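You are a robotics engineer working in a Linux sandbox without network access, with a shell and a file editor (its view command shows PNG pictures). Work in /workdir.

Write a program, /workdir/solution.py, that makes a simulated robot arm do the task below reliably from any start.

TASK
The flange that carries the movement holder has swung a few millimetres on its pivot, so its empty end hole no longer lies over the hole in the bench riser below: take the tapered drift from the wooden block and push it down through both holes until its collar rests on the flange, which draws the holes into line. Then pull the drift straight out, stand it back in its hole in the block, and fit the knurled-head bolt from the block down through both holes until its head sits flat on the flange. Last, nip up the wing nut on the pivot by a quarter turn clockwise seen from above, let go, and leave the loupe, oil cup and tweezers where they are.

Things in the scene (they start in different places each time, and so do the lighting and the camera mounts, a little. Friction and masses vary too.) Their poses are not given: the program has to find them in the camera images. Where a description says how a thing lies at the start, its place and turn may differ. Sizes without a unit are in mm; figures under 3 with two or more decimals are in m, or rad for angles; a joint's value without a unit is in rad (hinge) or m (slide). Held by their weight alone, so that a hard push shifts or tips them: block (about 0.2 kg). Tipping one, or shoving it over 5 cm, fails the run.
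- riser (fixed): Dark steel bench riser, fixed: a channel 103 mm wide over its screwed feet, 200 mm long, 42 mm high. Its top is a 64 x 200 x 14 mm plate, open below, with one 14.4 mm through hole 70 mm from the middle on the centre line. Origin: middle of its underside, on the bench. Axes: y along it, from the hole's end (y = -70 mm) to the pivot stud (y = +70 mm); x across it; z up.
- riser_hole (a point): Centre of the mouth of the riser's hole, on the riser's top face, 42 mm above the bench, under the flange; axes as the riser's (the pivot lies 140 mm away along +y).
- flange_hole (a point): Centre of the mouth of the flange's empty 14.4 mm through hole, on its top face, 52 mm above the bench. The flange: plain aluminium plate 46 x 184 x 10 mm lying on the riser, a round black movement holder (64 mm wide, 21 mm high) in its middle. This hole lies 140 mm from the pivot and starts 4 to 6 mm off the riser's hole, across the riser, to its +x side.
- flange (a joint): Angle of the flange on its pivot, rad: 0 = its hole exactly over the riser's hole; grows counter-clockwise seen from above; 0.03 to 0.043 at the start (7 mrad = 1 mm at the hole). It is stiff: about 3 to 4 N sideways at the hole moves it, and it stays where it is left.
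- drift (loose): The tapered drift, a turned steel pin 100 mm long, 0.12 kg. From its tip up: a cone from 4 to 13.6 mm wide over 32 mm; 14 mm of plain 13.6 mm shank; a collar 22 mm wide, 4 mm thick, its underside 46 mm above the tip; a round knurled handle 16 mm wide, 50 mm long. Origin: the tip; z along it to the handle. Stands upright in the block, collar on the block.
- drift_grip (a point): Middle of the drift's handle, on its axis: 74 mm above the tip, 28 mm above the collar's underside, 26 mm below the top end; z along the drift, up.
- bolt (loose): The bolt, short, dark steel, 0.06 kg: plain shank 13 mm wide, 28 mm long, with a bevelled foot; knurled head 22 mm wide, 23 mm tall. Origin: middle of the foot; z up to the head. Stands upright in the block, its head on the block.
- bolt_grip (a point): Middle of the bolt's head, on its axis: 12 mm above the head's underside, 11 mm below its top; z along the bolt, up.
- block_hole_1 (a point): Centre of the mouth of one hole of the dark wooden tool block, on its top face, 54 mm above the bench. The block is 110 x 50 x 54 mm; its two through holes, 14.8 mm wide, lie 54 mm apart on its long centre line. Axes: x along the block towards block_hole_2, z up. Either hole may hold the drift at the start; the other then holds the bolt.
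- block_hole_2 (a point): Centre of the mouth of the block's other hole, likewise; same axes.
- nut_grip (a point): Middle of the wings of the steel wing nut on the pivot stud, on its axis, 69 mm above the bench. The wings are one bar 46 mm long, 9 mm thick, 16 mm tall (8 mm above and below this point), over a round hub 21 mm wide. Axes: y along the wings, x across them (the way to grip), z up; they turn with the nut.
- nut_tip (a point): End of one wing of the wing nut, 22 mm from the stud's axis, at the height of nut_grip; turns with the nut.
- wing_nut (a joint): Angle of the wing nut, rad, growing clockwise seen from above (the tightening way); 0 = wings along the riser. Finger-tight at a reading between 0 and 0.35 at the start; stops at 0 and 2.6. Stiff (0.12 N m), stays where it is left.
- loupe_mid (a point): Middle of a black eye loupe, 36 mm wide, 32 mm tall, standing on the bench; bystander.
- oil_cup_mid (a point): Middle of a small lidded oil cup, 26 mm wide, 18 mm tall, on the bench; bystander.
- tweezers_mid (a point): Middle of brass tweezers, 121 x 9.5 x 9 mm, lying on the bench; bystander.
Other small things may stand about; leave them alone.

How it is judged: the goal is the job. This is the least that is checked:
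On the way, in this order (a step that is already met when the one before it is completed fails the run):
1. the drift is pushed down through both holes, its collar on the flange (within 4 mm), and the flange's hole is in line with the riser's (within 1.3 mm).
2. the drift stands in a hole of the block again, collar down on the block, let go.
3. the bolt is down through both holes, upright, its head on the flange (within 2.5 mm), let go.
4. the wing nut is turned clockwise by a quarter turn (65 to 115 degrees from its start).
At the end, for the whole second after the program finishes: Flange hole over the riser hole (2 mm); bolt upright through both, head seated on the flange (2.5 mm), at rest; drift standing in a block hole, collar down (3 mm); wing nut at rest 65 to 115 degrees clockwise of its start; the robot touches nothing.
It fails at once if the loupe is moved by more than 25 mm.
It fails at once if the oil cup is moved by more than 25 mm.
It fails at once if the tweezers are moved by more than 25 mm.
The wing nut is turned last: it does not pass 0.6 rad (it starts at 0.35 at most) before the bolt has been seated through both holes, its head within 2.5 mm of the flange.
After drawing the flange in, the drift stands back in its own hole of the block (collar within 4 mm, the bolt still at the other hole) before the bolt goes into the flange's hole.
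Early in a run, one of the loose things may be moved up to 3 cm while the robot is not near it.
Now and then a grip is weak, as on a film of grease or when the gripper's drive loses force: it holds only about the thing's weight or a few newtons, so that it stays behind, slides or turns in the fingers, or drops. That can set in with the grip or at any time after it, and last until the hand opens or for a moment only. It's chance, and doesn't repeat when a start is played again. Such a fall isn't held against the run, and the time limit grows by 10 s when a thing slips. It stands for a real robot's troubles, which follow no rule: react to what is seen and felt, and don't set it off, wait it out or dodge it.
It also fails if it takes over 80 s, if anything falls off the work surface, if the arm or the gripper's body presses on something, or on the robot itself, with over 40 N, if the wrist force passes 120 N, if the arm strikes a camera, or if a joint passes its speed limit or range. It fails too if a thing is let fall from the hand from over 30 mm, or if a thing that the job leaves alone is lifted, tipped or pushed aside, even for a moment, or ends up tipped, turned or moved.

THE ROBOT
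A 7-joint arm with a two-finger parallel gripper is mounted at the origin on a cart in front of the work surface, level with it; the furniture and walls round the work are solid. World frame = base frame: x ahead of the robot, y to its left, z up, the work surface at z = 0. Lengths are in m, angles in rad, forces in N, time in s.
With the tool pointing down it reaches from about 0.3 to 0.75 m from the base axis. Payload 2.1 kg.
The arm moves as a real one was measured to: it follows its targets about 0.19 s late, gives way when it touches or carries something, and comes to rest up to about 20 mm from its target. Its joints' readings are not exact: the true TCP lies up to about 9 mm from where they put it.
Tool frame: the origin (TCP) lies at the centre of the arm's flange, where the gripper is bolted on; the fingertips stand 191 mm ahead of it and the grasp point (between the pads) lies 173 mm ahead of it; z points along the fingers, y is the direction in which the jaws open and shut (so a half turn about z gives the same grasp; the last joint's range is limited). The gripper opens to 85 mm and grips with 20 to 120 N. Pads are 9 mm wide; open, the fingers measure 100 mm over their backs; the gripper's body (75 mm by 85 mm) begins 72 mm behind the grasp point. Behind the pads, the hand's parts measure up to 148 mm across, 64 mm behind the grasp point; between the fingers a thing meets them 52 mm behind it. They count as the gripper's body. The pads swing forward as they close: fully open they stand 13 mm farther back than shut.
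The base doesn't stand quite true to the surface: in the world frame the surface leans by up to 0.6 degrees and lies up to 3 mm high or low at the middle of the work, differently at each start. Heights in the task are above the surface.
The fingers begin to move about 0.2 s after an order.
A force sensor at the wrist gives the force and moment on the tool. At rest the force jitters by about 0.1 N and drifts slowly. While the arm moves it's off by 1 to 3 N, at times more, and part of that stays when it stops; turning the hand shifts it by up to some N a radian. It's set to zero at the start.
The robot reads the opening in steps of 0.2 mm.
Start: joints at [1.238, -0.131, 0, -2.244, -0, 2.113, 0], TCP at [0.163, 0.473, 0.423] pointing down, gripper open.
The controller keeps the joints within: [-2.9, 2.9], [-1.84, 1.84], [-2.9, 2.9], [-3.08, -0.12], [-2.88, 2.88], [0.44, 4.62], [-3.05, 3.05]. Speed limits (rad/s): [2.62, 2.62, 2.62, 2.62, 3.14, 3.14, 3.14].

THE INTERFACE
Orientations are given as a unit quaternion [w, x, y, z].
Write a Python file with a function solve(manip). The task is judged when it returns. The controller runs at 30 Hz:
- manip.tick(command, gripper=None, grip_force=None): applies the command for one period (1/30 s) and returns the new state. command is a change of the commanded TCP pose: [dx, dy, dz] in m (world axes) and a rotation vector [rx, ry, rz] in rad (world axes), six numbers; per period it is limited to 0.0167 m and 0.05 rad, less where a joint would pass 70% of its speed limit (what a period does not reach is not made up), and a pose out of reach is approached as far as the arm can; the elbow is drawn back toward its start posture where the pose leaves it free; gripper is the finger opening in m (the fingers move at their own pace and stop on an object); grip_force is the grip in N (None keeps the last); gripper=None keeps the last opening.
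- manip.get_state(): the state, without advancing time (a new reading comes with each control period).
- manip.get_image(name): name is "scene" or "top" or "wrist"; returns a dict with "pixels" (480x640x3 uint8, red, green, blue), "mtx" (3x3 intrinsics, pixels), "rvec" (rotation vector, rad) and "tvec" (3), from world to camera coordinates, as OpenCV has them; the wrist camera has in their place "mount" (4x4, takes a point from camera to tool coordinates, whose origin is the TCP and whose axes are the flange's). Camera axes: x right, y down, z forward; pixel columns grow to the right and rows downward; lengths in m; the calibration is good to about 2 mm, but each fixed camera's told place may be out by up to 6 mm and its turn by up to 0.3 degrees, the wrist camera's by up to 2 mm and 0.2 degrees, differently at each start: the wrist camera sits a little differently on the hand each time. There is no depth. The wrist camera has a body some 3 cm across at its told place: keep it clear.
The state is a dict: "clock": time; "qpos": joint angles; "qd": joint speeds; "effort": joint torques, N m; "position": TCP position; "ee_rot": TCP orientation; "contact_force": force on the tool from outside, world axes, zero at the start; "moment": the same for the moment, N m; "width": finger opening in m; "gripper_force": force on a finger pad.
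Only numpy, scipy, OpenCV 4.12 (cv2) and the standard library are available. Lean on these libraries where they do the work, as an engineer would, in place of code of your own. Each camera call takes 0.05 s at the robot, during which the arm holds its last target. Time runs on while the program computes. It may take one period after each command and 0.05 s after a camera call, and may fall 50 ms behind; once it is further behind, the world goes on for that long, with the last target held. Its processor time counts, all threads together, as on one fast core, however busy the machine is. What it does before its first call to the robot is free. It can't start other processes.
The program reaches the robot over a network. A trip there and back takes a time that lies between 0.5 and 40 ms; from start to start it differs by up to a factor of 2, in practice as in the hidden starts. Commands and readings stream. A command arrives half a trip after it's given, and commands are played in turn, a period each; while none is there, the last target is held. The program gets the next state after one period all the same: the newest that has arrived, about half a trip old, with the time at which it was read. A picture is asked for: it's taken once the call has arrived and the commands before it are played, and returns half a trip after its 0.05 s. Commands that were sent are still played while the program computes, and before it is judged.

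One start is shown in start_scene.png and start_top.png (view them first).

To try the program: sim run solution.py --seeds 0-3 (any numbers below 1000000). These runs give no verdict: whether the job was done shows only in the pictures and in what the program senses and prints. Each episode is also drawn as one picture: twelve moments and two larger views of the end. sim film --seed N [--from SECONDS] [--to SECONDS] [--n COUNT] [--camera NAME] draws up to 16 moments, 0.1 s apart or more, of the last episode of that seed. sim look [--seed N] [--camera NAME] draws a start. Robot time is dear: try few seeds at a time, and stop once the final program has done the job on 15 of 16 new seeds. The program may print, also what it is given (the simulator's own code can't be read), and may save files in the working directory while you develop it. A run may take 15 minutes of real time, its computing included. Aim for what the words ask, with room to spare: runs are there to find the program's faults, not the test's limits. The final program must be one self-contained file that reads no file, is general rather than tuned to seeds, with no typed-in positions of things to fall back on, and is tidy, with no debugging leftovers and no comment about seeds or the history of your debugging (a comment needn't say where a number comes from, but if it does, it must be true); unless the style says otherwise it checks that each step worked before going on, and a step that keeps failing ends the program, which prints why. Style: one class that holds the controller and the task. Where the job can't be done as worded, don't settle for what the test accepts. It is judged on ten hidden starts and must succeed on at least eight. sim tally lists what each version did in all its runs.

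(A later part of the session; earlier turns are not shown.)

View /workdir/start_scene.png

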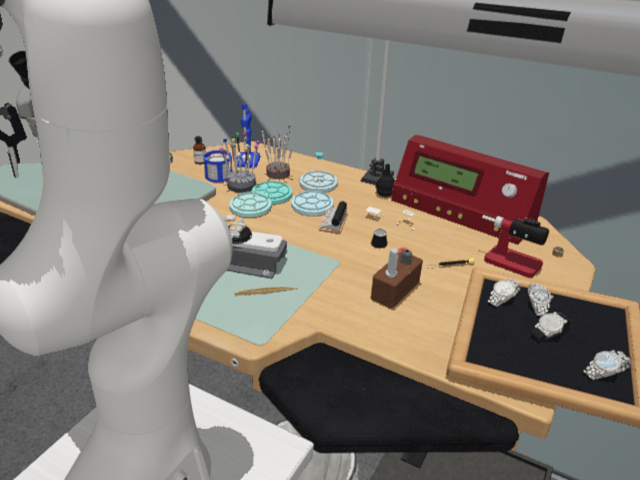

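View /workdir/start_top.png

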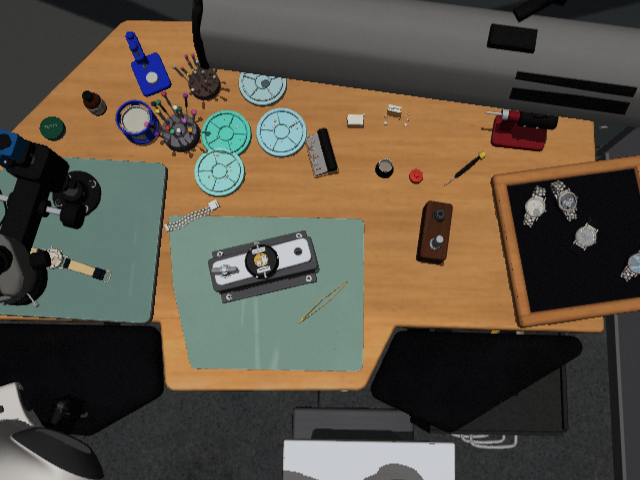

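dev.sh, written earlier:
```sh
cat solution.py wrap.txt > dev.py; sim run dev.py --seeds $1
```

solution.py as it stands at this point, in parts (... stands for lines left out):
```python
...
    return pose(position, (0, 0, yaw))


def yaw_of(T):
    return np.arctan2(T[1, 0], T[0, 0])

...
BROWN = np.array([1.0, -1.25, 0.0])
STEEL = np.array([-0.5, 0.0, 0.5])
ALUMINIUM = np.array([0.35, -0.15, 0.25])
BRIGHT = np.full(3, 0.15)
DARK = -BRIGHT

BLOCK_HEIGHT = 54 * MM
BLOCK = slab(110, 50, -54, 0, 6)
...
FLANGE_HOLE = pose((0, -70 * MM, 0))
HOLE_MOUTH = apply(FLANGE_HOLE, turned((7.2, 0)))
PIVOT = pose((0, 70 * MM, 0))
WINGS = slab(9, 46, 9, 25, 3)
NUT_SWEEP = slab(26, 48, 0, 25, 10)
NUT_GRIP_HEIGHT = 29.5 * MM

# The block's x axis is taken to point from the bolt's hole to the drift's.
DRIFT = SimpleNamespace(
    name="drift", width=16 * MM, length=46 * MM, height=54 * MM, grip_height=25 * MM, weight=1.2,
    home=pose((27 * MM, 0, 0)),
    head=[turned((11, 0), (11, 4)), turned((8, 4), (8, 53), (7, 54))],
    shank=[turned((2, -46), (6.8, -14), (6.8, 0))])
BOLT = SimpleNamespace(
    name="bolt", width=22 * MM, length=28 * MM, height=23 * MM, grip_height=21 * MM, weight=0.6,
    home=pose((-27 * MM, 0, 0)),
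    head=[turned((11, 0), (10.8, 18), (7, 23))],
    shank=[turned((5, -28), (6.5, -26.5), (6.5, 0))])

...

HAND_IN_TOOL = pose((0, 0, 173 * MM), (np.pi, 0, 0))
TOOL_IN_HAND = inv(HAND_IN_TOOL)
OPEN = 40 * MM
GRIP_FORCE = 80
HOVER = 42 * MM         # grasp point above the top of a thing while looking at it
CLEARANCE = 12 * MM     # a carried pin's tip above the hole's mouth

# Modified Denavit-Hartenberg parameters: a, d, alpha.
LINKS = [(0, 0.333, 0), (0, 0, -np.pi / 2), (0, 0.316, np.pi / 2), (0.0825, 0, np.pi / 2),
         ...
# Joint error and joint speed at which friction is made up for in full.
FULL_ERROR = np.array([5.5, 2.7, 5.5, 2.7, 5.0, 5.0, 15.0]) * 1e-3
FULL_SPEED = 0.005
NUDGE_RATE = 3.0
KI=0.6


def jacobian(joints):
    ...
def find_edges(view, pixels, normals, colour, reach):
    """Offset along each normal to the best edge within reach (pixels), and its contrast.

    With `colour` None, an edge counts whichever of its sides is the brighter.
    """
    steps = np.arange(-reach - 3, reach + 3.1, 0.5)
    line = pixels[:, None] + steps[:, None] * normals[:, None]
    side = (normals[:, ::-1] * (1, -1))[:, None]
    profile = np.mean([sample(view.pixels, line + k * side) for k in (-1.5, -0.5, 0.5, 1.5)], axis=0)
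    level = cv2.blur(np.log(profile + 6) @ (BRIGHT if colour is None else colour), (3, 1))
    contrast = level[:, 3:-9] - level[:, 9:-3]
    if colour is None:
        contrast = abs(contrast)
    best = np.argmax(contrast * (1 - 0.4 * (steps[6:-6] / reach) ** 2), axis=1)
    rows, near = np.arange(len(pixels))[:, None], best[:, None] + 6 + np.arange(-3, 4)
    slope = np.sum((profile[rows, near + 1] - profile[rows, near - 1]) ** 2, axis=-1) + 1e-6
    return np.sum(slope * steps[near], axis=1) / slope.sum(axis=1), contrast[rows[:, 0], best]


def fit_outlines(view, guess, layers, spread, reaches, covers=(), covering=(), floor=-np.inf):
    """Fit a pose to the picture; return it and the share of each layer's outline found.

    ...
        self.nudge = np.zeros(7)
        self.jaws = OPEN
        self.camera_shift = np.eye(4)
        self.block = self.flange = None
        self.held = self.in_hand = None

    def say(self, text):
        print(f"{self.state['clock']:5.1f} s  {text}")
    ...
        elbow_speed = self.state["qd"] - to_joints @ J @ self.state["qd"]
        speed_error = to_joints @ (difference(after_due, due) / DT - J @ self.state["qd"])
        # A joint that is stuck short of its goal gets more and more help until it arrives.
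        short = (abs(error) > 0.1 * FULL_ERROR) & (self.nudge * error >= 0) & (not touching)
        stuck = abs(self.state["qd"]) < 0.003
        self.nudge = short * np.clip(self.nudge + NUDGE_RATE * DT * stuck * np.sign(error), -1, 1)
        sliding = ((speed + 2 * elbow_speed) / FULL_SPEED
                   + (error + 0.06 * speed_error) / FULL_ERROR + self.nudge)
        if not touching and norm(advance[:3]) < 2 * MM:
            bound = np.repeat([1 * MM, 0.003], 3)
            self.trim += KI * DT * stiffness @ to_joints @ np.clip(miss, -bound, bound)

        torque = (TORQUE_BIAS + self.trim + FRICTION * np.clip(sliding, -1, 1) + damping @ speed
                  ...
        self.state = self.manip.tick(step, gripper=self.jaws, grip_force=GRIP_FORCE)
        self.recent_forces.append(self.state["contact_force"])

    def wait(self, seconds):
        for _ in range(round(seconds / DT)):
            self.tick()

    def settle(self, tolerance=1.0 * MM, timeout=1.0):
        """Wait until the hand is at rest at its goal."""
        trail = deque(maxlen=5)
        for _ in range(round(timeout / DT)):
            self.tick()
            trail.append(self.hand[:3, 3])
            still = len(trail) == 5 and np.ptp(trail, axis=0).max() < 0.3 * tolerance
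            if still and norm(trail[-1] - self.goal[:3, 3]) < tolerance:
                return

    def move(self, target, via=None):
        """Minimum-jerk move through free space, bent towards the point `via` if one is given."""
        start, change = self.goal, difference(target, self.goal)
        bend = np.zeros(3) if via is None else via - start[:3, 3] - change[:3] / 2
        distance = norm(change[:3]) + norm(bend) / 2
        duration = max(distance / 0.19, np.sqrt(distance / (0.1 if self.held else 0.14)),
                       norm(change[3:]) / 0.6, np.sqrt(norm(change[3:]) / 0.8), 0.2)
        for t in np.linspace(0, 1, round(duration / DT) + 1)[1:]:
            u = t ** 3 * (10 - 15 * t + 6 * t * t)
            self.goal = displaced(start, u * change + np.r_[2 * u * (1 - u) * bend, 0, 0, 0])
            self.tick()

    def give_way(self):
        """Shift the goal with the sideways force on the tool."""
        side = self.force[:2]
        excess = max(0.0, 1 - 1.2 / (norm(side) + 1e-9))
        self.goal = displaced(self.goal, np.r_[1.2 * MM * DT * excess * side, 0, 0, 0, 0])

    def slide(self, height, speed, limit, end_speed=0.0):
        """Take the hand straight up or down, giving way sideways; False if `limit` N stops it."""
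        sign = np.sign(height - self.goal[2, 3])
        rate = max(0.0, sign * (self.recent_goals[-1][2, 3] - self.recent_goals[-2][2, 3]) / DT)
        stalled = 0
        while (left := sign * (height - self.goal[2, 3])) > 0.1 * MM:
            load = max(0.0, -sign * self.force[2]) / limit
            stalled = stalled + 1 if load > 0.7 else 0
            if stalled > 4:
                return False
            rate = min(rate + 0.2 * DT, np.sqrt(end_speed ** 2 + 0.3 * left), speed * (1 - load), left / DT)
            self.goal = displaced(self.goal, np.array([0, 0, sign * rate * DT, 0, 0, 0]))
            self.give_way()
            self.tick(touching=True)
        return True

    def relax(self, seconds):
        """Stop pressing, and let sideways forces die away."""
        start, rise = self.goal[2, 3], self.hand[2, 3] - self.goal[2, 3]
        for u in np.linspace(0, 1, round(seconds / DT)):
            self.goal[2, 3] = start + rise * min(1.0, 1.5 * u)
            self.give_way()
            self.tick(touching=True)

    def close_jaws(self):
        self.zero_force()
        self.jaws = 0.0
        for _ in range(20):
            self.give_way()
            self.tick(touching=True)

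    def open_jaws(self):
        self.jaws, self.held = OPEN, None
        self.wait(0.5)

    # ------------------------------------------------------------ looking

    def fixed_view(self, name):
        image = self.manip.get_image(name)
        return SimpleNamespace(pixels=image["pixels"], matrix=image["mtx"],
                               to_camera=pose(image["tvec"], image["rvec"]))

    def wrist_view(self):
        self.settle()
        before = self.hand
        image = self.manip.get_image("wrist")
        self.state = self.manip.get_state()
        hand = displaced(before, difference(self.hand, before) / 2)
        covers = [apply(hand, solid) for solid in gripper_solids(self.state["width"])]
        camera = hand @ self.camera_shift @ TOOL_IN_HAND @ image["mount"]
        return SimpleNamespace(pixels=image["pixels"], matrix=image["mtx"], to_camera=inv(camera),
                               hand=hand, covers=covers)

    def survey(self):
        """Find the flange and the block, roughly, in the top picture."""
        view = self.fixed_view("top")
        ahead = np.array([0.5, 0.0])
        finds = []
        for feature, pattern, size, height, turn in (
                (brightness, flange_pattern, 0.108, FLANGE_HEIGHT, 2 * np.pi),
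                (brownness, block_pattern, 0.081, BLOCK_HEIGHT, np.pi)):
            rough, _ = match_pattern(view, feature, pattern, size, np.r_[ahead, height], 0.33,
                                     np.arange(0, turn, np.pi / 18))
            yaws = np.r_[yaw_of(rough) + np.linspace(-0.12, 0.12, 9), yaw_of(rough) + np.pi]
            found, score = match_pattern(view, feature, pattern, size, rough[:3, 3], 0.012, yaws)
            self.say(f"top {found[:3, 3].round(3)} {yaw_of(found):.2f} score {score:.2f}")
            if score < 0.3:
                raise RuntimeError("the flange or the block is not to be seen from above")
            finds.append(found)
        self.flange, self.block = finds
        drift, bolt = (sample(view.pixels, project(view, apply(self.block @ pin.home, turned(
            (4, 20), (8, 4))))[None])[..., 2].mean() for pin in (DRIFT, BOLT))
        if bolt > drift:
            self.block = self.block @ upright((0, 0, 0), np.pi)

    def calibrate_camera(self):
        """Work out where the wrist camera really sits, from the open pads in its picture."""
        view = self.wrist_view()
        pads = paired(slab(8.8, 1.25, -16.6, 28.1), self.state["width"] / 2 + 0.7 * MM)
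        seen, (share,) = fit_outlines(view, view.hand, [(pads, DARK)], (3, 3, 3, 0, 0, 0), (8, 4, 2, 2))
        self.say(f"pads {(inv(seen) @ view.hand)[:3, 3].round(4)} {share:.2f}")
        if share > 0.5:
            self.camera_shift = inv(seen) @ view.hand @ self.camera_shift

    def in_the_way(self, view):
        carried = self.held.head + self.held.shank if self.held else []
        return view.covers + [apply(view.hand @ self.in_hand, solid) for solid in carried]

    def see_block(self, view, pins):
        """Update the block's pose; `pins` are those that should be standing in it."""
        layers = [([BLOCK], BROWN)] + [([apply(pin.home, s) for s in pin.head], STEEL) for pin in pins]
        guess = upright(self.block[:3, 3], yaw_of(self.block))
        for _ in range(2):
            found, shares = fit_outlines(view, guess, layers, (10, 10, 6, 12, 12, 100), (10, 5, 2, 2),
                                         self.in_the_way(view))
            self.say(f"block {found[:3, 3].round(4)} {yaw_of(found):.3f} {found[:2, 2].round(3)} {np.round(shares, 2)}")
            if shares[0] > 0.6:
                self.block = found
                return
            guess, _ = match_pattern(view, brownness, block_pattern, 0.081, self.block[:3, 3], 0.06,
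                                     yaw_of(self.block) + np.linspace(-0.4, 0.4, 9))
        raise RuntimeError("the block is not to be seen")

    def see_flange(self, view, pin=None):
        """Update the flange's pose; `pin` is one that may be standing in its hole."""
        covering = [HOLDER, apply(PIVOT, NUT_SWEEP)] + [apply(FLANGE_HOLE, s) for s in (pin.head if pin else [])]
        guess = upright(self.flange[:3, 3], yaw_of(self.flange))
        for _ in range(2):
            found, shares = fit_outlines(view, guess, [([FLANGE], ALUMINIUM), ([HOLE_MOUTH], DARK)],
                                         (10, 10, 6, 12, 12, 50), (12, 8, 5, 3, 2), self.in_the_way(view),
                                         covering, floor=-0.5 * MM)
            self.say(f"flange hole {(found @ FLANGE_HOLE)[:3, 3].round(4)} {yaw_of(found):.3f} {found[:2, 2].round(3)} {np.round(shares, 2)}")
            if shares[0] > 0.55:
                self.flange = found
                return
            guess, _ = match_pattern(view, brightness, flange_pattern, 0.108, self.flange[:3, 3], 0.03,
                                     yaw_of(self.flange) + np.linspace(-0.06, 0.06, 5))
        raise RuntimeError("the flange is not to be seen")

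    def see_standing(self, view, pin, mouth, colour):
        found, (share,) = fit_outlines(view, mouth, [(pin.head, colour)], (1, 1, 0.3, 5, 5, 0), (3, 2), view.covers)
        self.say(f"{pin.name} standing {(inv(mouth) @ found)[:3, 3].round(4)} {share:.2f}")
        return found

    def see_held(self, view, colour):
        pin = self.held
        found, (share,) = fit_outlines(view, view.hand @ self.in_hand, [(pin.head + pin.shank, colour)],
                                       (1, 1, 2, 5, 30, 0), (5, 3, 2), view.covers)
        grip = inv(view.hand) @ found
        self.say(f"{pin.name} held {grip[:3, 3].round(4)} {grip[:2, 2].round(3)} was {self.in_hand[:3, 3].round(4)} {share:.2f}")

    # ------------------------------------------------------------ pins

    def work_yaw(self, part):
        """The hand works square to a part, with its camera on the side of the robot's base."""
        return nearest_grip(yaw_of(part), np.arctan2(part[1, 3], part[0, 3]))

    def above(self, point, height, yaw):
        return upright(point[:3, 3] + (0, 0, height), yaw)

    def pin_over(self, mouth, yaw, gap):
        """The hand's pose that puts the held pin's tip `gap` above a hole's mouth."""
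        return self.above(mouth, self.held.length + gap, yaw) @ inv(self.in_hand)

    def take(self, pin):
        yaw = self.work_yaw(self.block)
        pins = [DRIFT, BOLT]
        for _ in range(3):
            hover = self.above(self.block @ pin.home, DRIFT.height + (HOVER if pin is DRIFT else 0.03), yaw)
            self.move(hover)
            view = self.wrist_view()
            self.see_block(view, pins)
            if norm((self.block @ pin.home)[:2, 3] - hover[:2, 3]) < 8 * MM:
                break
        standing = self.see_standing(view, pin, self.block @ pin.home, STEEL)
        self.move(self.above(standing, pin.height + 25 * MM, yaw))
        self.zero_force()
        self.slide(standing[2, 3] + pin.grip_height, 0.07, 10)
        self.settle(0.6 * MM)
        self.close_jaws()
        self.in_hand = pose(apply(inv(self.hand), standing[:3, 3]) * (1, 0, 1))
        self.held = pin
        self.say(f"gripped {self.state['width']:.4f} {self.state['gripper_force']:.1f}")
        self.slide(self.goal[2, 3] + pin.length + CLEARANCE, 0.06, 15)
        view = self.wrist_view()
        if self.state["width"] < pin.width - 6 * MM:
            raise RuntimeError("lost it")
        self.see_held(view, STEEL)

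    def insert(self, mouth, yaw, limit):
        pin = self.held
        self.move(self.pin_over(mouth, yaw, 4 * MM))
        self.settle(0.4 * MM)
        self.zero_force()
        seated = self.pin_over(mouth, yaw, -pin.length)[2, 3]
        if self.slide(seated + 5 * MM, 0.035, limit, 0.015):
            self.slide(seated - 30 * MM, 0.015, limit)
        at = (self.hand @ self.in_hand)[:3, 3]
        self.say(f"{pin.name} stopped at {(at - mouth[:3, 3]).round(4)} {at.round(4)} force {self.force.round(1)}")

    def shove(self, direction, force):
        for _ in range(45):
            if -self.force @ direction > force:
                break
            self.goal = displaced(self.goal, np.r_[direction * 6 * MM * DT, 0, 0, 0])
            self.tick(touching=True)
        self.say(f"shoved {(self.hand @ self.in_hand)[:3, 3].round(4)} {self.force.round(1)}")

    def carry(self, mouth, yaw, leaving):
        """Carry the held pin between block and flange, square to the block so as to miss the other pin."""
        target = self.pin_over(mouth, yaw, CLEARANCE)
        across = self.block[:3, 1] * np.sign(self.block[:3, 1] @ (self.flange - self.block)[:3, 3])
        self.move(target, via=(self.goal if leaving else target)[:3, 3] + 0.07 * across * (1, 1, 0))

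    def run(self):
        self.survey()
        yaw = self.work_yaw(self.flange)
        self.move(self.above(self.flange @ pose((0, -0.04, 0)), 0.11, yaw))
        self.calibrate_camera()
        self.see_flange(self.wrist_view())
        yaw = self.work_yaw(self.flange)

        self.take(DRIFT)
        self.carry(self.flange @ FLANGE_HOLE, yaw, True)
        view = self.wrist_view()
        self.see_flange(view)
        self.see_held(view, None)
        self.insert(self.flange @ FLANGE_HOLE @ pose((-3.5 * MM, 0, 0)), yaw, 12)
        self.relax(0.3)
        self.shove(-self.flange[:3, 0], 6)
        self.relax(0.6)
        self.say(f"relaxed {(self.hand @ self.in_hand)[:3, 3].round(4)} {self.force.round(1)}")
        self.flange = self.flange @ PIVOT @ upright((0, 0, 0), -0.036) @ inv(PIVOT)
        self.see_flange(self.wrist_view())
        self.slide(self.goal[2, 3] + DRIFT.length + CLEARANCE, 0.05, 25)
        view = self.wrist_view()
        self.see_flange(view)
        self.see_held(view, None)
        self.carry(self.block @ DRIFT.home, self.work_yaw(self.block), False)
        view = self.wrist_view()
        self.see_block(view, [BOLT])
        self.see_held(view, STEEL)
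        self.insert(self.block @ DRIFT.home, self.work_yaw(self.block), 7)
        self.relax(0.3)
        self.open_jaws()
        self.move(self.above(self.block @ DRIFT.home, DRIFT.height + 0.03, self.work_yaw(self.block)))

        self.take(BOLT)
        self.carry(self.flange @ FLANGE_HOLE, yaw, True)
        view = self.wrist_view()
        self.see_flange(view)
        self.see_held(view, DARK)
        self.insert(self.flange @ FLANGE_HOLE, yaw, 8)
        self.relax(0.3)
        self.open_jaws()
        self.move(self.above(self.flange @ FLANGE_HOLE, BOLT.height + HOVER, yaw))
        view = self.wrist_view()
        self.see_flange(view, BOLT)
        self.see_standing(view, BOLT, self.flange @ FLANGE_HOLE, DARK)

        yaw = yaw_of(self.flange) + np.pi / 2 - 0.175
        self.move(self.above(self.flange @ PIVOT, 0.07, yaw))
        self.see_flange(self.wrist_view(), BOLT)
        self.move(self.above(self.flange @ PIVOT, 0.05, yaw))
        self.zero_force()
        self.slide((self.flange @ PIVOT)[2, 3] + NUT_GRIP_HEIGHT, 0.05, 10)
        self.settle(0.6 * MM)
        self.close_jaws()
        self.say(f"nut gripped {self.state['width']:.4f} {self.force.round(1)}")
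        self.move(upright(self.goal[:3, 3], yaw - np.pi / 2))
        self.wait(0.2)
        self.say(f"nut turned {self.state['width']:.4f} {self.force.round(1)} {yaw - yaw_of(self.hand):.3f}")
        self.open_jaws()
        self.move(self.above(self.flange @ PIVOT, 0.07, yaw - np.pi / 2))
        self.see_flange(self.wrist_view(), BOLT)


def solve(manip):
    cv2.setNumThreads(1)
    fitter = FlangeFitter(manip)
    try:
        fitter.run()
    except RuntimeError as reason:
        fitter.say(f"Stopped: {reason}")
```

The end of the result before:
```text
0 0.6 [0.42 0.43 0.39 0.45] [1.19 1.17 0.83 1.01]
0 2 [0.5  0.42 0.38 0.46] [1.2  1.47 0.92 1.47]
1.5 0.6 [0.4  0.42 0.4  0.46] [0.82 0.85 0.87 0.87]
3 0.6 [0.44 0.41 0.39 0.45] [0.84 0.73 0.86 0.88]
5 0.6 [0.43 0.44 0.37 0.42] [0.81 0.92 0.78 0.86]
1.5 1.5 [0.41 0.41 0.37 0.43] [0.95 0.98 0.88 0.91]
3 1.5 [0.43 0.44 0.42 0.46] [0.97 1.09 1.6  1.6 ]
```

```bash
cd /workdir; python3 - <<'E'
s=open('solution.py').read()
s=s.replace("NUDGE_RATE = 3.0\nKI=0.6\n","").replace("NUDGE_RATE *","3 *").replace("self.trim += KI *","self.trim += 0.6 *").replace("0.1 * FULL_ERROR","0.07 * FULL_ERROR")
s=s.replace("CLEARANCE = 12 * MM     # a carried pin's tip above the hole's mouth\n","CLEARANCE = 18 * MM     # a carried pin's tip above the hole's mouth\nTRIES = 4\n")
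s=s.replace("BRIGHT = np.full(3, 0.15)\nDARK = -BRIGHT\n","DARK = np.full(3, -0.15)\n")
s=s.replace('''    level = cv2.blur(np.log(profile + 6) @ (BRIGHT if colour is None else colour), (3, 1))
    contrast = level[:, 3:-9] - level[:, 9:-3]
    if colour is None:
        contrast = abs(contrast)
''','''    level = cv2.blur(np.log(profile + 6), (3, 1))
    step = level[:, 3:-9] - level[:, 9:-3]
    contrast = 0.26 * norm(step, axis=-1) if colour is None else step @ colour
''').replace("With `colour` None, an edge counts whichever of its sides is the brighter.","With `colour` None, any change of colour counts as an edge.")
s=s.replace('''def fit_outlines(''','''def outline_score(view, T, solids, colour):
    """How well the picture's edges bear out solids at pose T, from 0 to 1."""
    covers = [outline(view, solid) for solid in view.covers]
    points, normals = visible_outline(view, [apply(T, solid) for solid in solids], covers)
    if len(points) < 10:
        return 0.0
    _, contrast = find_edges(view, project(view, points), normals, colour, 1)
    return np.clip(contrast / 0.08, 0, 1).mean()


def fit_outlines(''')
a=s.index("    def wait(self, seconds):")
s=s[:a]+'''    def wait(self, seconds):
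        for _ in range(round(seconds / DT)):
            self.tick()

    def settle(self, tolerance, timeout=0.7):
        """Wait until the hand is at rest, within `tolerance` of its goal."""
        trail = deque(maxlen=6)
        for _ in range(round(timeout / DT)):
            self.tick()
            trail.append(self.hand[:3, 3])
            still = len(trail) == 6 and np.ptp(list(trail)[2:], axis=0).max() < 0.3 * MM
            if still and norm(trail[-1] - self.goal[:3, 3]) < tolerance:
                return

    def move(self, target, via=None):
        """Minimum-jerk move through free space, bent towards the point `via` if one is given."""
        start, change = self.goal, difference(target, self.goal)
        bend = np.zeros(3) if via is None else via - start[:3, 3] - change[:3] / 2
        distance, angle = norm(change[:3]) + norm(bend) / 2, norm(change[3:])
        duration = max(distance / 0.19, np.sqrt(distance / 0.12), angle / 0.7, np.sqrt(angle / 0.9), 0.2)
        for t in np.linspace(0, 1, round(duration / DT) + 1)[1:]:
            u = t ** 3 * (10 - 15 * t + 6 * t * t)
            self.goal = displaced(start, u * change + np.r_[2 * u * (1 - u) * bend, 0, 0, 0])
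            self.tick()

    def give_way(self):
        """Shift the goal with the sideways force on the tool."""
        side = self.force[:2]
        excess = max(0.0, 1 - 1.2 / (norm(side) + 1e-9))
        self.goal[:2, 3] += 1.2 * MM * DT * excess * side

    def slide(self, height, speed, limit, end_speed=0.0):
        """Take the hand straight up or down, giving way sideways; False if about `limit` N stops it."""
        sign = np.sign(height - self.goal[2, 3])
        rate = max(0.0, sign * (self.recent_goals[-1][2, 3] - self.recent_goals[-2][2, 3]) / DT)
        stalled = 0
        while (left := sign * (height - self.goal[2, 3])) > 0.1 * MM:
            load = max(0.0, -sign * self.force[2]) / limit
            stalled = stalled + 1 if load > 0.7 else 0
            if stalled > 4:
                return False
            rate = min(rate + 0.2 * DT, np.sqrt(end_speed ** 2 + 0.3 * left), speed * (1 - load), left / DT)
            self.goal[2, 3] += sign * rate * DT
            self.give_way()
            self.tick(touching=True)
        return True

    def relax(self, seconds=0.3):
        """Stop pressing: draw the goal to where the hand is, and give way to what force is left."""
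        count = round(seconds / DT)
        slack = self.hand[:3, 3] - self.goal[:3, 3]
        for i in range(count):
            if i < 6:
                self.goal[:3, 3] += slack / 6
            self.give_way()
            self.tick(touching=True)

    def close_jaws_at(self, target, approach):
        """Come down on a grip from `approach` above it and close; False if something is in the way."""
        self.move(displaced(target, np.array([0, 0, approach, 0, 0, 0])))
        self.settle(1.5 * MM)
        self.zero_force()
        if not self.slide(target[2, 3], 0.07, 10):
            self.relax()
            if self.hand[2, 3] > target[2, 3] + 4 * MM:
                return False
        self.settle(0.8 * MM, 0.4)
        self.zero_force()
        self.jaws = 0.0
        for _ in range(18):
            self.give_way()
            self.tick(touching=True)
        return True

    def let_go(self, height):
        """Open the jaws and take the hand straight up to `height`."""
        self.jaws, self.held = OPEN, None
        self.wait(0.5)
        self.move(upright(np.r_[self.goal[:2, 3], max(height, self.goal[2, 3])], yaw_of(self.goal)))

    # ------------------------------------------------------------ looking

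    def top_view(self):
        image = self.manip.get_image("top")
        return SimpleNamespace(pixels=image["pixels"], matrix=image["mtx"],
                               to_camera=pose(image["tvec"], image["rvec"]))

    def wrist_view(self):
        self.settle(5 * MM)
        before = self.hand
        image = self.manip.get_image("wrist")
        self.state = self.manip.get_state()
        hand = displaced(before, difference(self.hand, before) / 2)
        covers = [apply(hand, solid) for solid in gripper_solids(self.state["width"])]
        camera = hand @ self.camera_shift @ TOOL_IN_HAND @ image["mount"]
        return SimpleNamespace(pixels=image["pixels"], matrix=image["mtx"], to_camera=inv(camera),
                               hand=hand, covers=covers)

    def survey(self):
        """Find the flange and the block, roughly, anywhere in reach in the top picture."""
        view = self.top_view()
        for part, feature, pattern, size, height, turn in (
                ("flange", brightness, flange_pattern, 0.108, FLANGE_HEIGHT, 2 * np.pi),
                ("block", brownness, block_pattern, 0.081, BLOCK_HEIGHT, np.pi)):
            rough, _ = match_pattern(view, feature, pattern, size, np.array([MID_REACH, 0, height]), 0.33,
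                                     np.arange(0, turn, np.pi / 18))
            yaws = np.r_[yaw_of(rough) + np.linspace(-0.12, 0.12, 9), yaw_of(rough) + np.pi]
            self.parts[part], score = match_pattern(view, feature, pattern, size, rough[:3, 3], 0.012, yaws)
            if score < 0.3:
                raise RuntimeError(f"the {part} is not to be seen from above")
        spot = turned((4, 20), (8, 4))
        drift, bolt = (sample(view.pixels, project(view, apply(self.mouth(pin, "block"), spot))[None])[..., 2].mean()
                       for pin in (DRIFT, BOLT))
        if bolt > drift:
            self.parts["block"] = self.parts["block"] @ upright((0, 0, 0), np.pi)

    def calibrate_camera(self):
        """Work out where the wrist camera really sits, from the open pads in its picture."""
        view = self.wrist_view()
        pads = paired(PAD, self.state["width"] / 2 + 0.7 * MM)
        seen, (share,) = fit_outlines(view, view.hand, [(pads, DARK)], (2, 2, 2, 0, 0, 0), (8, 4, 2, 2))
        if share > 0.5:
            self.camera_shift = inv(seen) @ view.hand @ self.camera_shift

    def see_part(self, view, part):
        """Update the pose of the block or the flange; False if it is not made out."""
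        known = self.parts[part]
        carried = self.held.head + self.held.shank if self.held else []
        covers = view.covers + [apply(view.hand @ self.in_hand, solid) for solid in carried]
        pins = [[apply(pin.holes[part], solid) for solid in pin.head]
                for pin in (DRIFT, BOLT) if self.places[pin.name] == part and pin is not self.held]
        guess = upright(known[:3, 3], yaw_of(known))
        spread, reaches = (10, 10, 6, 12, 12, 100), (12, 8, 5, 3, 2)
        for _ in range(2):
            if part == "block":
                layers = [([BLOCK], BROWN)] + [(solids, STEEL) for solids in pins]
                found, shares = fit_outlines(view, guess, layers, spread, reaches, covers)
                search = (brownness, block_pattern, 0.081, known[:3, 3], 0.06,
                          yaw_of(known) + np.linspace(-0.5, 0.5, 11))
            else:
                # The flange's sides blend with the riser, so only the rim of its top face is used.
                found, shares = fit_outlines(view, guess, [([FLANGE], ALUMINIUM), ([HOLE_MOUTH], DARK)], spread,
                                             reaches, covers, sum(pins, [HOLDER, NUT_SWEEP]), floor=-0.5 * MM)
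                search = (brightness, flange_pattern, 0.108, known[:3, 3], 0.03,
                          yaw_of(known) + np.linspace(-0.06, 0.06, 5))
            if shares[0] > 0.75 and abs(found[2, 3] - known[2, 3]) < 15 * MM:
                self.parts[part] = found
                return True
            guess, _ = match_pattern(view, *search)
        return False

    def look_over(self, part, spot, height, yaw):
        """With the hand empty, look at a part from above a spot on it, and return the view."""
        for attempt in range(TRIES):
            hover = above(self.parts[part] @ spot, height + 10 * MM * attempt, yaw)
            self.move(hover)
            view = self.wrist_view()
            if self.see_part(view, part) and norm((self.parts[part] @ spot - hover)[:2, 3]) < 12 * MM:
                return view
        raise RuntimeError(f"the {part} cannot be made out from close by")

    def see_standing(self, view, pin, part):
        """The pose of a pin that stands in its hole in a part, down or not; None if it is not there."""
        colour, mouth = pin.colours[part], self.mouth(pin, part)
        found, (share,) = fit_outlines(view, mouth, [(pin.head, colour)], (1, 1, 0.3, 5, 5, 0), (3, 2), view.covers)
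        if share > 0.7 and norm((found - mouth)[:3, 3]) < 2 * MM:
            return found
        raised = [mouth @ pose((0, 0, z)) for z in np.arange(0, pin.length - 8 * MM, 3 * MM)]
        guess = max(raised, key=lambda T: outline_score(view, T, pin.head, colour))
        found, (share,) = fit_outlines(view, guess, [(pin.head, colour)], (1, 1, 2, 40, 40, 0), (6, 4, 2), view.covers)
        return found if share > 0.6 else None

    def see_held(self, view, part):
        """Update where the pin sits in the hand; False if it has slid or turned in the fingers."""
        pin = self.held
        solids, colour = pin.head + pin.shank, pin.colours[part]
        tip = (0, 0, -pin.length)

        def fit(grip):
            found, (share,) = fit_outlines(view, view.hand @ grip, [(solids, colour)],
                                           (0.5, 0.3, 1, 3, 30, 0), (5, 3, 2), view.covers)
            return inv(view.hand) @ found, share

        grip, share = fit(self.in_hand)
        if share < 0.65:
            slips = [pose(turn=(0, tilt, 0)) @ pose((self.in_hand[0, 3], 0, z - pin.grip_height))
                     for tilt in np.linspace(-0.3, 0.3, 7) for z in np.arange(-pin.height + 6 * MM, 13 * MM, 4 * MM)]
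            grip, share = max((grip, share), fit(max(slips, key=lambda T: outline_score(
                view, view.hand @ T, solids, colour))), key=lambda result: result[1])
        if share < 0.5:
            return True
        if norm(apply(grip, tip) - apply(self.in_hand, tip)) < 3 * MM:
            return True
        self.in_hand = grip
        return False

    def see_nut(self, view, low, high):
        """The wing nut's angle, clockwise, looked for between two bounds."""
        pivot = self.parts["flange"] @ PIVOT
        return max(np.arange(low, high, 0.03),
                   key=lambda angle: outline_score(view, pivot @ upright((0, 0, 0), -angle), [WINGS], None))

    # ------------------------------------------------------------ pins

    def mouth(self, pin, part):
        return self.parts[part] @ pin.holes[part]

    def work_yaw(self, part):
        """The hand works square to a part, with its camera on the side of the robot's base."""
        T = self.parts[part]
        return nearest_grip(yaw_of(T), np.arctan2(T[1, 3], T[0, 3]))

    def pin_over(self, mouth, part, gap):
        """The hand's pose that holds the pin upright, its tip `gap` above a hole's mouth."""
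        return above(mouth, self.held.length + gap, self.work_yaw(part)) @ inv(self.in_hand)

    @property
    def pin_in_jaws(self):
        return self.state["width"] > 8 * MM

    def find_pin(self, pin, part):
        """With the hand empty, look for a pin in its hole in a part; return its pose or None."""
        tallest = DRIFT if part == "block" else pin
        view = self.look_over(part, pin.holes[part], tallest.height + HOVER, self.work_yaw(part))
        return self.see_standing(view, pin, part)

    def find_lost_pin(self, pin, part):
        """After a slip, find the hole in which the pin stands, starting with the one in `part`."""
        self.say(f"the {pin.name} has slipped out of the fingers")
        self.places[pin.name] = None
        self.let_go(self.parts["block"][2, 3] + DRIFT.height + HOVER)
        for place in sorted(self.parts, key=lambda name: name != part):
            if self.find_pin(pin, place) is not None:
                self.places[pin.name] = place
                return
        raise RuntimeError(f"the {pin.name} has fallen and stands in neither hole")

    def grasp(self, pin):
        """Grip a pin where it stands; False if that fails."""
        part = self.places[pin.name]
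        standing = self.find_pin(pin, part)
        if standing is None:
            self.say(f"the {pin.name} is not to be seen in the {part}")
            return False
        target = above(standing @ pose((0, 0, pin.grip_height)), 0, self.work_yaw(part))
        if not (self.close_jaws_at(target, pin.height - pin.grip_height + 25 * MM) and self.pin_in_jaws):
            self.say(f"the grip on the {pin.name} missed")
            self.let_go(standing[2, 3] + DRIFT.height + HOVER)
            return False
        self.held = pin
        self.in_hand = pose(apply(inv(self.hand), standing[:3, 3]) * (1, 0, 1))
        return True

    def release(self):
        """Let go of a pin that stands in a hole."""
        self.let_go(self.parts["block"][2, 3] + DRIFT.height + HOVER)

    def pull_out(self):
        """Pull the held pin straight out; on a poor grip, leave it in its hole and return False."""
        pin = self.held
        part = self.places[pin.name]
        seated = self.goal.copy()
        free = self.slide(seated[2, 3] + pin.length + CLEARANCE, 0.06, 25)
        view = self.wrist_view()
        if not self.pin_in_jaws:
            self.find_lost_pin(pin, part)
            return False
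        if free and self.see_held(view, part) and self.state["gripper_force"] > GRIP_FORCE / 2:
            return True
        self.say(f"the grip on the {pin.name} does not hold: gripping afresh")
        self.press_in(self.mouth(pin, part), part, self.pin_over(self.mouth(pin, part), part, 0))
        self.release()
        return False

    def carry_to(self, part):
        """Carry the held pin over its hole in a part, and look at both; False if the pin is lost."""
        pin = self.held
        target = self.pin_over(self.mouth(pin, part), part, CLEARANCE)
        via = None
        if self.places[pin.name] != part:
            # Leave or reach the block square to its length, clear of the other pin.
            block, flange = self.parts["block"], self.parts["flange"]
            across = block[:3, 1] * np.sign(block[:3, 1] @ (flange - block)[:3, 3]) * (1, 1, 0)
            via = (target if part == "block" else self.goal)[:3, 3] + 70 * MM * across
        self.move(target, via)
        for attempt in range(TRIES):
            view = self.wrist_view()
            if not self.pin_in_jaws:
                self.find_lost_pin(pin, part)
                return False
            if not self.see_held(view, part):
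                self.say(f"the {pin.name} has shifted in the fingers")
            if self.see_part(view, part):
                return True
            self.move(self.pin_over(self.mouth(pin, part), part, CLEARANCE + 8 * MM * (attempt + 1)))
        raise RuntimeError(f"the {part} cannot be made out with the {pin.name} in hand")

    def press_in(self, mouth, part, start):
        """From the hand pose `start`, push the held pin down a hole; return the gap left under its shoulder."""
        pin = self.held
        limit = pin.pushes[part]
        self.move(start)
        self.settle(0.6 * MM)
        self.zero_force()
        seated = self.pin_over(mouth, part, -pin.length)[2, 3]
        if self.slide(seated + 5 * MM, 0.035, limit, 0.015):
            self.slide(seated - 50 * MM, 0.015, limit)
        self.relax()
        return self.hand[2, 3] - seated

    def insert(self, part, lead):
        """Seat the held pin in a part, aiming `lead` across from the hole; feel about if it is blocked."""
        pin = self.held
        for x, y in ((0, 0), (1.2, 0), (-1.2, 0), (0, 1.2), (0, -1.2), (2.4, 0), (-2.4, 0)):
            mouth = self.mouth(pin, part) @ pose((lead + x * MM, y * MM, 0))
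            gap = self.press_in(mouth, part, self.pin_over(mouth, part, 4 * MM))
            if not self.pin_in_jaws:
                self.find_lost_pin(pin, part)
                return False
            if gap < 2.5 * MM:
                self.places[pin.name] = part
                return True
            self.say(f"the {pin.name} is blocked {gap / MM:.0f} mm short in the {part}")
            self.slide(self.pin_over(mouth, part, 4 * MM)[2, 3], 0.06, 25)
            self.see_held(self.wrist_view(), part)
        raise RuntimeError(f"the {pin.name} will not go down into the {part}")

    def bring(self, pin, part, lead=0.0):
        """One attempt to take a pin from where it stands and seat it in a part, still held."""
        return ((self.held is pin or self.grasp(pin)) and self.pull_out()
                and self.carry_to(part) and self.insert(part, lead))

    # ------------------------------------------------------------ steps

    def draw_flange_in(self):
        """Seat the drift through both holes, and take up their clearance so that they are concentric."""
        before = self.parts["flange"]
        for _ in range(TRIES):
            if self.bring(DRIFT, "flange", 0.0 if self.places["drift"] == "flange" else -3.5 * MM):
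                break
        else:
            raise RuntimeError("the drift could not be brought into the flange")
        towards = -self.parts["flange"][:3, 0]
        for force in np.linspace(0, 12, 25):
            self.tick(touching=True, push=force * towards + (0, 0, -2))
            if -self.force @ towards > 5:
                break
        self.say(f"leaned {self.force.round(1)} {(self.hand @ self.in_hand)[:3, 3].round(4)}")
        self.relax(0.5)
        self.say(f"relaxed {self.force.round(1)} {(self.hand @ self.in_hand)[:3, 3].round(4)}")
        self.parts["flange"] = self.parts["flange"] @ PIVOT @ upright((0, 0, 0), -0.036) @ inv(PIVOT)
        self.see_part(self.wrist_view(), "flange")
        swing = (inv(self.parts["flange"]) @ before)[1, 0] * 140
        self.say(f"the drift is down, and has drawn the flange's hole {swing:.1f} mm across")

    def stand(self, pin, part):
        """Bring a pin to a part, let go of it, and see that it stands there with its shoulder down."""
        for _ in range(TRIES + 1):
            if self.bring(pin, part):
                self.release()
            if self.places[pin.name] == part:
                standing = self.find_pin(pin, part)
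                if standing is not None and (standing - self.mouth(pin, part))[2, 3] < 2 * MM:
                    self.say(f"the {pin.name} stands in the {part}")
                    return
                self.say(f"the {pin.name} does not stand properly in the {part}")
        raise RuntimeError(f"the {pin.name} could not be stood in the {part}")

    def turn_nut(self):
        def wings_yaw(angle):
            return yaw_of(self.parts["flange"]) + half_turns + np.pi / 2 - angle

        half_turns = self.work_yaw("flange") - yaw_of(self.parts["flange"])
        height = WINGS[:, 2].max() + HOVER + 10 * MM
        start = angle = self.see_nut(self.look_over("flange", PIVOT, height, wings_yaw(0.17)), -0.03, 0.4)
        wanted = start + np.pi / 2
        for _ in range(TRIES):
            pivot = self.parts["flange"] @ PIVOT
            if self.close_jaws_at(above(pivot, NUT_GRIP_HEIGHT, wings_yaw(angle)), 22 * MM):
                self.move(upright(self.goal[:3, 3], wings_yaw(wanted)))
                self.wait(0.15)
            self.let_go(pivot[2, 3] + height)
            view = self.wrist_view()
            self.see_part(view, "flange")
            angle = self.see_nut(view, angle - 0.1, wanted + 0.3)
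            self.say(f"the wing nut has turned {np.degrees(angle - start):.0f} degrees")
            if abs(angle - wanted) < 0.2:
                return
            self.look_over("flange", PIVOT, height, wings_yaw(angle))
        raise RuntimeError("the wing nut does not follow the fingers")

    def run(self):
        self.survey()
        look = ("flange", FLANGE_HOLE, DRIFT.height + HOVER + 15 * MM, self.work_yaw("flange"))
        self.move(above(self.parts["flange"] @ FLANGE_HOLE, *look[2:]))
        self.calibrate_camera()
        self.look_over(*look)
        self.draw_flange_in()
        self.stand(DRIFT, "block")
        self.stand(BOLT, "flange")
        self.turn_nut()
        self.say("done")


def solve(manip):
    cv2.setNumThreads(1)
    fitter = FlangeFitter(manip)
    try:
        fitter.run()
    except RuntimeError as reason:
        fitter.say(f"stopped: {reason}")
'''
s=s.replace("""        self.block = self.flange = None
        self.held = self.in_hand = None
""","""        self.parts = {}                                         # poses of the block and the flange
        self.places = {"drift": "block", "bolt": "block"}       # the part each pin last stood in
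        self.held = None
        self.in_hand = np.eye(4)
""")
s=s.replace('''def yaw_of(T):''','''def above(T, height, yaw):
    return upright(T[:3, 3] + (0, 0, height), yaw)


def yaw_of(T):''')
s=s.replace("NUT_SWEEP = slab(26, 48, 0, 25, 10)","NUT_SWEEP = apply(PIVOT, slab(26, 48, 0, 25, 10))").replace("WINGS = slab(9, 46, 9, 25, 3)","WINGS = slab(8.4, 46, 9, 24, 3)")
s=s.replace('''"drift", width=16 * MM, length''','''"drift", length''').replace('''"bolt", width=22 * MM, length''','''"bolt", length''')
s=s.replace("    home=pose((27 * MM, 0, 0)),\n",'''    holes={"block": pose((27 * MM, 0, 0)), "flange": FLANGE_HOLE},
    colours={"block": STEEL, "flange": None}, pushes={"block": 7, "flange": 14},
''').replace("    home=pose((-27 * MM, 0, 0)),\n",'''    holes={"block": pose((-27 * MM, 0, 0)), "flange": FLANGE_HOLE},
    colours={"block": STEEL, "flange": DARK}, pushes={"block": 7, "flange": 9},
''')
s=s.replace("OPEN = 40 * MM\n","MID_REACH = 0.525\nOPEN = 40 * MM\nPAD = slab(8.8, 1.25, -16.6, 28.1)      # at that opening\n").replace("HOVER = 42 * MM ","HOVER = 36 * MM ")
open('solution.py','w').write(s)
E
cat >> wrap.txt <<'E'
def _trace(name,fmt):
    o=getattr(FlangeFitter,name)
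    def w(self,*a,**k):
        n=len(FITS);r=o(self,*a,**k);self.say('    . '+name+' '+fmt(self,r,a,FITS[n:])+' #%d'%(len(FITS)-1));return r
    setattr(FlangeFitter,name,w)
mm=lambda v:str((np.array(v)*1e3).round(1))
sh=lambda F:' '.join(str(np.round(f[2][1],2)) for f in F)
_trace('calibrate_camera',lambda s,r,a,F:mm(s.camera_shift[:3,3])+sh(F))
_trace('see_part',lambda s,r,a,F:a[1]+mm(s.mouth(DRIFT,a[1])[:3,3])+' %.3f '%yaw_of(s.parts[a[1]])+mm(s.parts[a[1]][:2,2])+sh(F))
_trace('see_standing',lambda s,r,a,F:a[1].name+(mm((r-s.mouth(a[1],a[2]))[:3,3]) if r is not None else ' none ')+sh(F))
_trace('see_held',lambda s,r,a,F:s.held.name+' dtip'+mm(apply(inv(a[0].hand)@F[-1][2][0],(0,0,-s.held.length))-apply(s.in_hand,(0,0,-s.held.length)))+' grip'+mm(s.in_hand[:3,3])+sh(F)+' w%.1f f%.0f'%(s.state['width']*1e3,s.state['gripper_force']))
_trace('press_in',lambda s,r,a,F:'off'+mm((s.hand@s.in_hand-a[0])[:3,3])+' F'+str(s.force.round(1)))
_trace('see_nut',lambda s,r,a,F:'%.2f'%r)
E
sh dev.sh 1-3
```

```text
seed 1: ran (51.53 s, 0.1 s of it while the program computed)
  peaks (forces smoothed over 0.04 s; joint_speed as a share of its limit): {'wrist_N': 11.09, 'joint_speed': 0.41}
  printed:
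      2.5 s      . calibrate_camera [ 1.   0.7 -1. ][0.99] #0
      3.0 s      . see_part flange[463.2 176.8  53.5] 0.416 [ 5.4 -0.5][0.56 0.06] [0.95 0.83] #2
      3.8 s      . see_part flange[462.6 175.8  54.5] 0.411 [-5.1  2. ][0.96 0.83] #3
      5.8 s      . see_part block[ 508.6 -161.9   55.9] 2.784 [-5.8 16.9][0.46 0.29 0.12] [1.   0.74 0.63] #5
      6.7 s      . see_part block[ 508.  -162.5   55.5] 2.783 [-3.2 13.1][0.99 0.69 0.64] #6
      6.7 s      . see_standing drift[ 0.5 -0.3 -0.3][0.88] #7
     11.1 s      . see_held drift dtip[ 0.9  0.  -1.5] grip[  0.3  -0.  -25.3][0.98] w13.7 f78 #8
     13.7 s      . see_held drift dtip[ 0.9 -0.  -1.4] grip[  0.3  -0.  -25.3][0.96] w13.7 f78 #9
     13.7 s      . see_part flange[462.5 176.5  54.1] 0.415 [-2.2  3.1][1.   0.88] #10
     17.8 s      . press_in off[-0.8  1.5  0. ] F[ 0.4 -0.  -0.6] #10
     18.6 s  leaned [5.1 2.5 5.8] [0.4569 0.176  0.0537]
     19.1 s  relaxed [ 0.3 -0.1  0. ] [0.4577 0.1766 0.0541]
     19.4 s      . see_part flange[457.2 176.   54.3] 0.380 [-0.3 -0.9][1. 0.] #11
     19.4 s  the drift is down, and has drawn the flange's hole 4.4 mm across
     21.0 s      . see_held drift dtip[ 0.9  0.  -1.4] grip[  0.3  -0.  -25.3][0.94] w13.7 f78 #12
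     23.4 s      . see_held drift dtip[ 0.9  0.  -1.6] grip[  0.3  -0.  -25.3][0.98] w13.7 f78 #13
     23.4 s      . see_part block[ 507.6 -163.    55.4] 2.796 [-3.8 13.9][1. 0.] #14
     26.9 s      . press_in off[0.9 0.1 0.1] F[-0.3 -0.1  0.1] #14
     28.6 s      . see_part block[ 507.5 -163.8   55.2] 2.802 [-6.6  7.7][1.   0.68 0.51] #15
     28.6 s      . see_standing drift[ 0.5 -0.5 -0.3][0.88] #16
     28.6 s  the drift stands in the block
     29.6 s      . see_part block[ 506.9 -165.    54.8] 2.801 [-18.7   9.2][1.   1.   0.66] #17
     29.6 s      . see_standing bolt[ 1.  -0.3 -0.1][1.] #18
     33.4 s      . see_held bolt dtip[ 0.7 -0.2 -0.8] grip[ -0.1  -0.  -21.5][1.] w16.6 f80 #19
     36.0 s      . see_held bolt dtip[-0.1 -0.1 -0.6] grip[ -0.1  -0.  -21.5][0.86] w16.6 f80 #20
     36.0 s      . see_part flange[457.5 175.1  53.9] 0.377 [-1.8  0.3][1.   0.95] #21
     39.6 s      . press_in off[0.7 1.2 1.1] F[-0.1  0.2 -0.1] #21
     41.8 s      . see_part flange[457.8 175.5  54. ] 0.380 [ 0.2 -0.9][0.97 0.  ] #22
     41.8 s      . see_standing bolt[ 0.5  0.  -0.3][1.] #23
     41.8 s  the bolt stands in the flange
     44.1 s      . see_part flange[460.5 178.   53.7] 0.381 [ 4.4 -7.5][1. 0.] #24
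     44.1 s      . see_nut 0.18 #24
     50.1 s      . see_part flange[461.6 176.9  54.6] 0.382 [-0.5  0.2][1. 0.] #25
     50.1 s      . see_nut 1.70 #25
     50.1 s  the wing nut has turned 87 degrees
     50.1 s  done
    d/r_2204855.pkl
seed 2: ran (48.91 s, 0.23 s of it while the program computed)
  peaks (forces smoothed over 0.04 s; joint_speed as a share of its limit): {'wrist_N': 10.45, 'joint_speed': 0.4}
  printed:
      3.0 s      . calibrate_camera [ 0.3 -1.  -0.5][1.] #0
      3.4 s      . see_part flange[469.8 123.9  55.1] -0.273 [-1.5 -0.3][0.95 1.  ] #1
      5.2 s      . see_part block[ 509.9 -166.7   53.2] 0.145 [-21.3   5.3][0.58 0.71 0.16] [0.97 0.68 0.86] #3
      5.2 s      . see_standing drift[ 1.   0.  -0.2][0.92] #4
     10.0 s      . see_held drift dtip[ 1.   0.2 -1.1] grip[  0.8  -0.  -25.1][0.81] w13.7 f79 #5
     12.2 s      . see_held drift dtip[ 1.3  0.1 -1. ] grip[  0.8  -0.  -25.1][0.96] w13.7 f79 #6
     12.2 s      . see_part flange[469.8 123.8  54.7] -0.272 [ 0. -3.][1. 1.] #7
     15.9 s      . press_in off[-1.2  1.5 -1.2] F[ 0.1 -0.5 -0.5] #7
     16.6 s  leaned [ 4.4 -2.7  4.8] [0.4637 0.1267 0.0532]
     17.1 s  relaxed [ 0.  -0.2 -0.5] [0.4646 0.1263 0.0535]
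     17.4 s      . see_part flange[463.4 126.9  53.5] -0.309 [-0.  -0.2][1. 0.] #8
     17.4 s  the drift is down, and has drawn the flange's hole 5.0 mm across
     19.0 s      . see_held drift dtip[ 1.3  0.1 -1.1] grip[  0.8  -0.  -25.1][0.88] w13.7 f80 #9
     21.1 s      . see_held drift dtip[ 1.1  0.2 -1.2] grip[  0.8  -0.  -25.1][0.83] w13.7 f80 #10
     21.1 s      . see_part block[ 509.6 -166.8   53.2] 0.143 [-19.7  -1.3][0.99 0.88] #11
     24.6 s      . press_in off[ 1.1  0.8 -0. ] F[ 0.1 -0.   0.1] #11
     26.3 s      . see_part block[ 509.5 -167.3   53.1] 0.139 [-21.3  -9. ][0.97 0.68 0.84] #12
     26.3 s      . see_standing drift[ 1.  -0.2 -0.2][0.89] #13
     26.3 s  the drift stands in the block
     27.5 s      . see_part block[ 510.  -166.1   52.4] 0.141 [-0.9 -1.4][1.   0.67 1.  ] #14
     27.5 s      . see_standing bolt[ 0.2  0.1 -0.3][1.] #15
     31.2 s      . see_held bolt dtip[1.9 0.1 1.1] grip[ -0.2  -0.  -22. ][1.] w16.8 f80 #16
     33.4 s      . see_held bolt dtip[0.8 0.1 0.2] grip[ -0.2  -0.  -22. ][0.77] w16.8 f80 #17
     33.4 s      . see_part flange[464.2 126.1  55.3] -0.313 [-1.   1.4][1.   0.95] #18
     36.5 s      . press_in off[ 0.4  0.2 -2. ] F[-0.6  0.1 -0.1] #18
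     38.8 s      . see_part flange[464.2 126.2  55.2] -0.310 [-1.1 -0. ][1. 0.] #19
     38.8 s      . see_standing bolt[ 0.9 -1.  -0.5][1.] #20
     38.8 s  the bolt stands in the flange
     41.1 s      . see_part flange[467.4 126.6  55. ] -0.310 [ 0.3 11. ][0.97 0.  ] #21
     41.1 s      . see_nut 0.24 #21
     47.5 s      . see_part flange[467.9 125.7  54.1] -0.311 [-0.3  0.4][1. 0.] #22
     47.5 s      . see_nut 1.82 #22
     47.5 s  the wing nut has turned 91 degrees
     47.5 s  done
    d/r_2204901.pkl
seed 3: ran (58.25 s, 0.06 s of it while the program computed)
  peaks (forces smoothed over 0.04 s; joint_speed as a share of its limit): {'wrist_N': 11.32, 'joint_speed': 0.22}
  printed:
      3.3 s      . calibrate_camera [ 1.9 -0.7 -1.6][1.] #0
      3.7 s      . see_part flange[533.   61.2  52.6] 0.117 [-8.  6.][1.   0.53] #1
      5.2 s      . see_part block[ 527.8 -122.5   52.9] 2.852 [-22.9  -1.6][0.99 0.76 0.68] #2
      5.2 s      . see_standing drift[ 0.3 -0.  -0.3][0.92] #3
      9.5 s      . see_held drift dtip[ 1.3 -0.  -0.7] grip[  0.6   0.  -25.6][0.88] w13.7 f79 #4
     11.3 s      . see_held drift dtip[ 1.6  0.  -1.1] grip[  0.6   0.  -25.6][0.93] w13.7 f79 #5
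     11.3 s      . see_part flange[533.3  61.   51.9] 0.116 [-2.1  2.9][0.96 0.64] #6
     15.2 s      . press_in off[-0.2  1.8 -0.4] F[ 0.2 -0.1 -0.4] #6
     16.0 s  leaned [5.3 0.5 5.7] [0.5279 0.0623 0.0509]
     16.5 s  relaxed [-0.2 -0.3  0.4] [0.5289 0.0622 0.0514]
     16.7 s      . see_part flange[528.7  62.2  51.5] 0.090 [ 0. -0.][1. 0.] #7
     16.7 s  the drift is down, and has drawn the flange's hole 3.7 mm across
     18.3 s      . see_held drift dtip[ 1.5  0.  -1. ] grip[  0.6   0.  -25.6][0.93] w13.7 f79 #8
     20.1 s      . see_held drift dtip[ 1.3 -0.  -0.8] grip[  0.6   0.  -25.6][0.9] w13.7 f79 #9
     20.1 s      . see_part block[ 528.  -123.5   53.4] 2.866 [-10.8   4.3][0.99 0.  ] #10
     23.7 s      . press_in off[ 0.4  0.1 -0.6] F[0.1 0.2 0.1] #10
     25.4 s      . see_part block[ 527.2 -124.7   53.2] 2.867 [-27.8 -15.6][1.   0.66 0.73] #11
     25.4 s      . see_standing drift[ 0.5 -0.5 -0.3][0.92] #12
     25.4 s  the drift stands in the block
     26.3 s      . see_part block[ 526.7 -125.8   52.7] 2.866 [-36.9 -11.2][0.99 0.93 1.  ] #13
     26.3 s      . see_standing bolt[ 0.3 -0.4 -0.2][1.] #14
     30.0 s      . see_held bolt dtip[ 0.6  0.  -2.8] grip[  0.1  -0.  -21.7][1.] w16.0 f83 #15
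     31.9 s      . see_held bolt dtip[-0.5  0.  -0.1] grip[  0.1  -0.  -21.7][0.66] w16.0 f83 #16
     31.9 s      . see_part flange[530.7  60.9  51.6] 0.100 [-1.9  0.5][0.94 0.  ] #17
     34.7 s      . press_in off[-0.7  1.1  4.8] F[-0.   0.2 -0.1] #17
     34.7 s  the bolt is blocked 5 mm short in the flange
     35.7 s      . see_held bolt dtip[ 0.7 -0.  -2.6] grip[  0.1  -0.  -21.7][0.93] w16.0 f83 #18
     37.9 s      . press_in off[-2.8  1.3  4.9] F[ 0.1 -0.1 -0. ] #18
     37.9 s  the bolt is blocked 5 mm short in the flange
     38.9 s      . see_held bolt dtip[ 0.7 -0.  -2.7] grip[  0.1  -0.  -21.7][0.93] w16.0 f83 #19
     41.5 s      . press_in off[-0.2  1.6  4.8] F[-0.2 -0.   0.1] #19
     41.5 s  the bolt is blocked 5 mm short in the flange
     42.5 s      . see_held bolt dtip[ 0.7 -0.  -2.7] grip[  0.1  -0.  -21.7][0.91] w16.0 f83 #20
     45.0 s      . press_in off[-0.6 -0.   4.9] F[-0.3 -0.1  0.4] #20
     45.0 s  the bolt is blocked 5 mm short in the flange
     46.0 s      . see_held bolt dtip[ 0.7 -0.  -2.6] grip[  0.1  -0.  -21.7][0.93] w16.0 f83 #21
     48.5 s      . press_in off[-1.5  2.9  5. ] F[-0.  -0.1 -0.1] #21
     48.5 s  the bolt is blocked 5 mm short in the flange
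     49.5 s      . see_held bolt dtip[ 0.6  0.  -2.7] grip[  0.1  -0.  -21.7][0.96] w16.0 f83 #22
     52.2 s      . press_in off[-4.2  0.7  5.1] F[ 1.   0.4 -0.5] #22
     52.2 s  the bolt is blocked 5 mm short in the flange
     53.2 s      . see_held bolt dtip[ 0.7 -0.  -2.6] grip[  0.1  -0.  -21.7][0.93] w16.0 f83 #23
     55.9 s      . press_in off[1.  1.  5.1] F[-0.  1.  0.] #23
     55.9 s  the bolt is blocked 5 mm short in the flange
     56.9 s      . see_held bolt dtip[ 0.7 -0.  -2.7] grip[  0.1  -0.  -21.7][0.91] w16.0 f83 #24
     56.9 s  stopped: the bolt will not go down into the flange
    d/r_2205088.pkl
seed 1 drawn, picture: /workdir/pics/film_9_1.png
seed 2 drawn, picture: /workdir/pics/film_9_2.png
seed 3 drawn, picture: /workdir/pics/film_9_3.png
3 run
```

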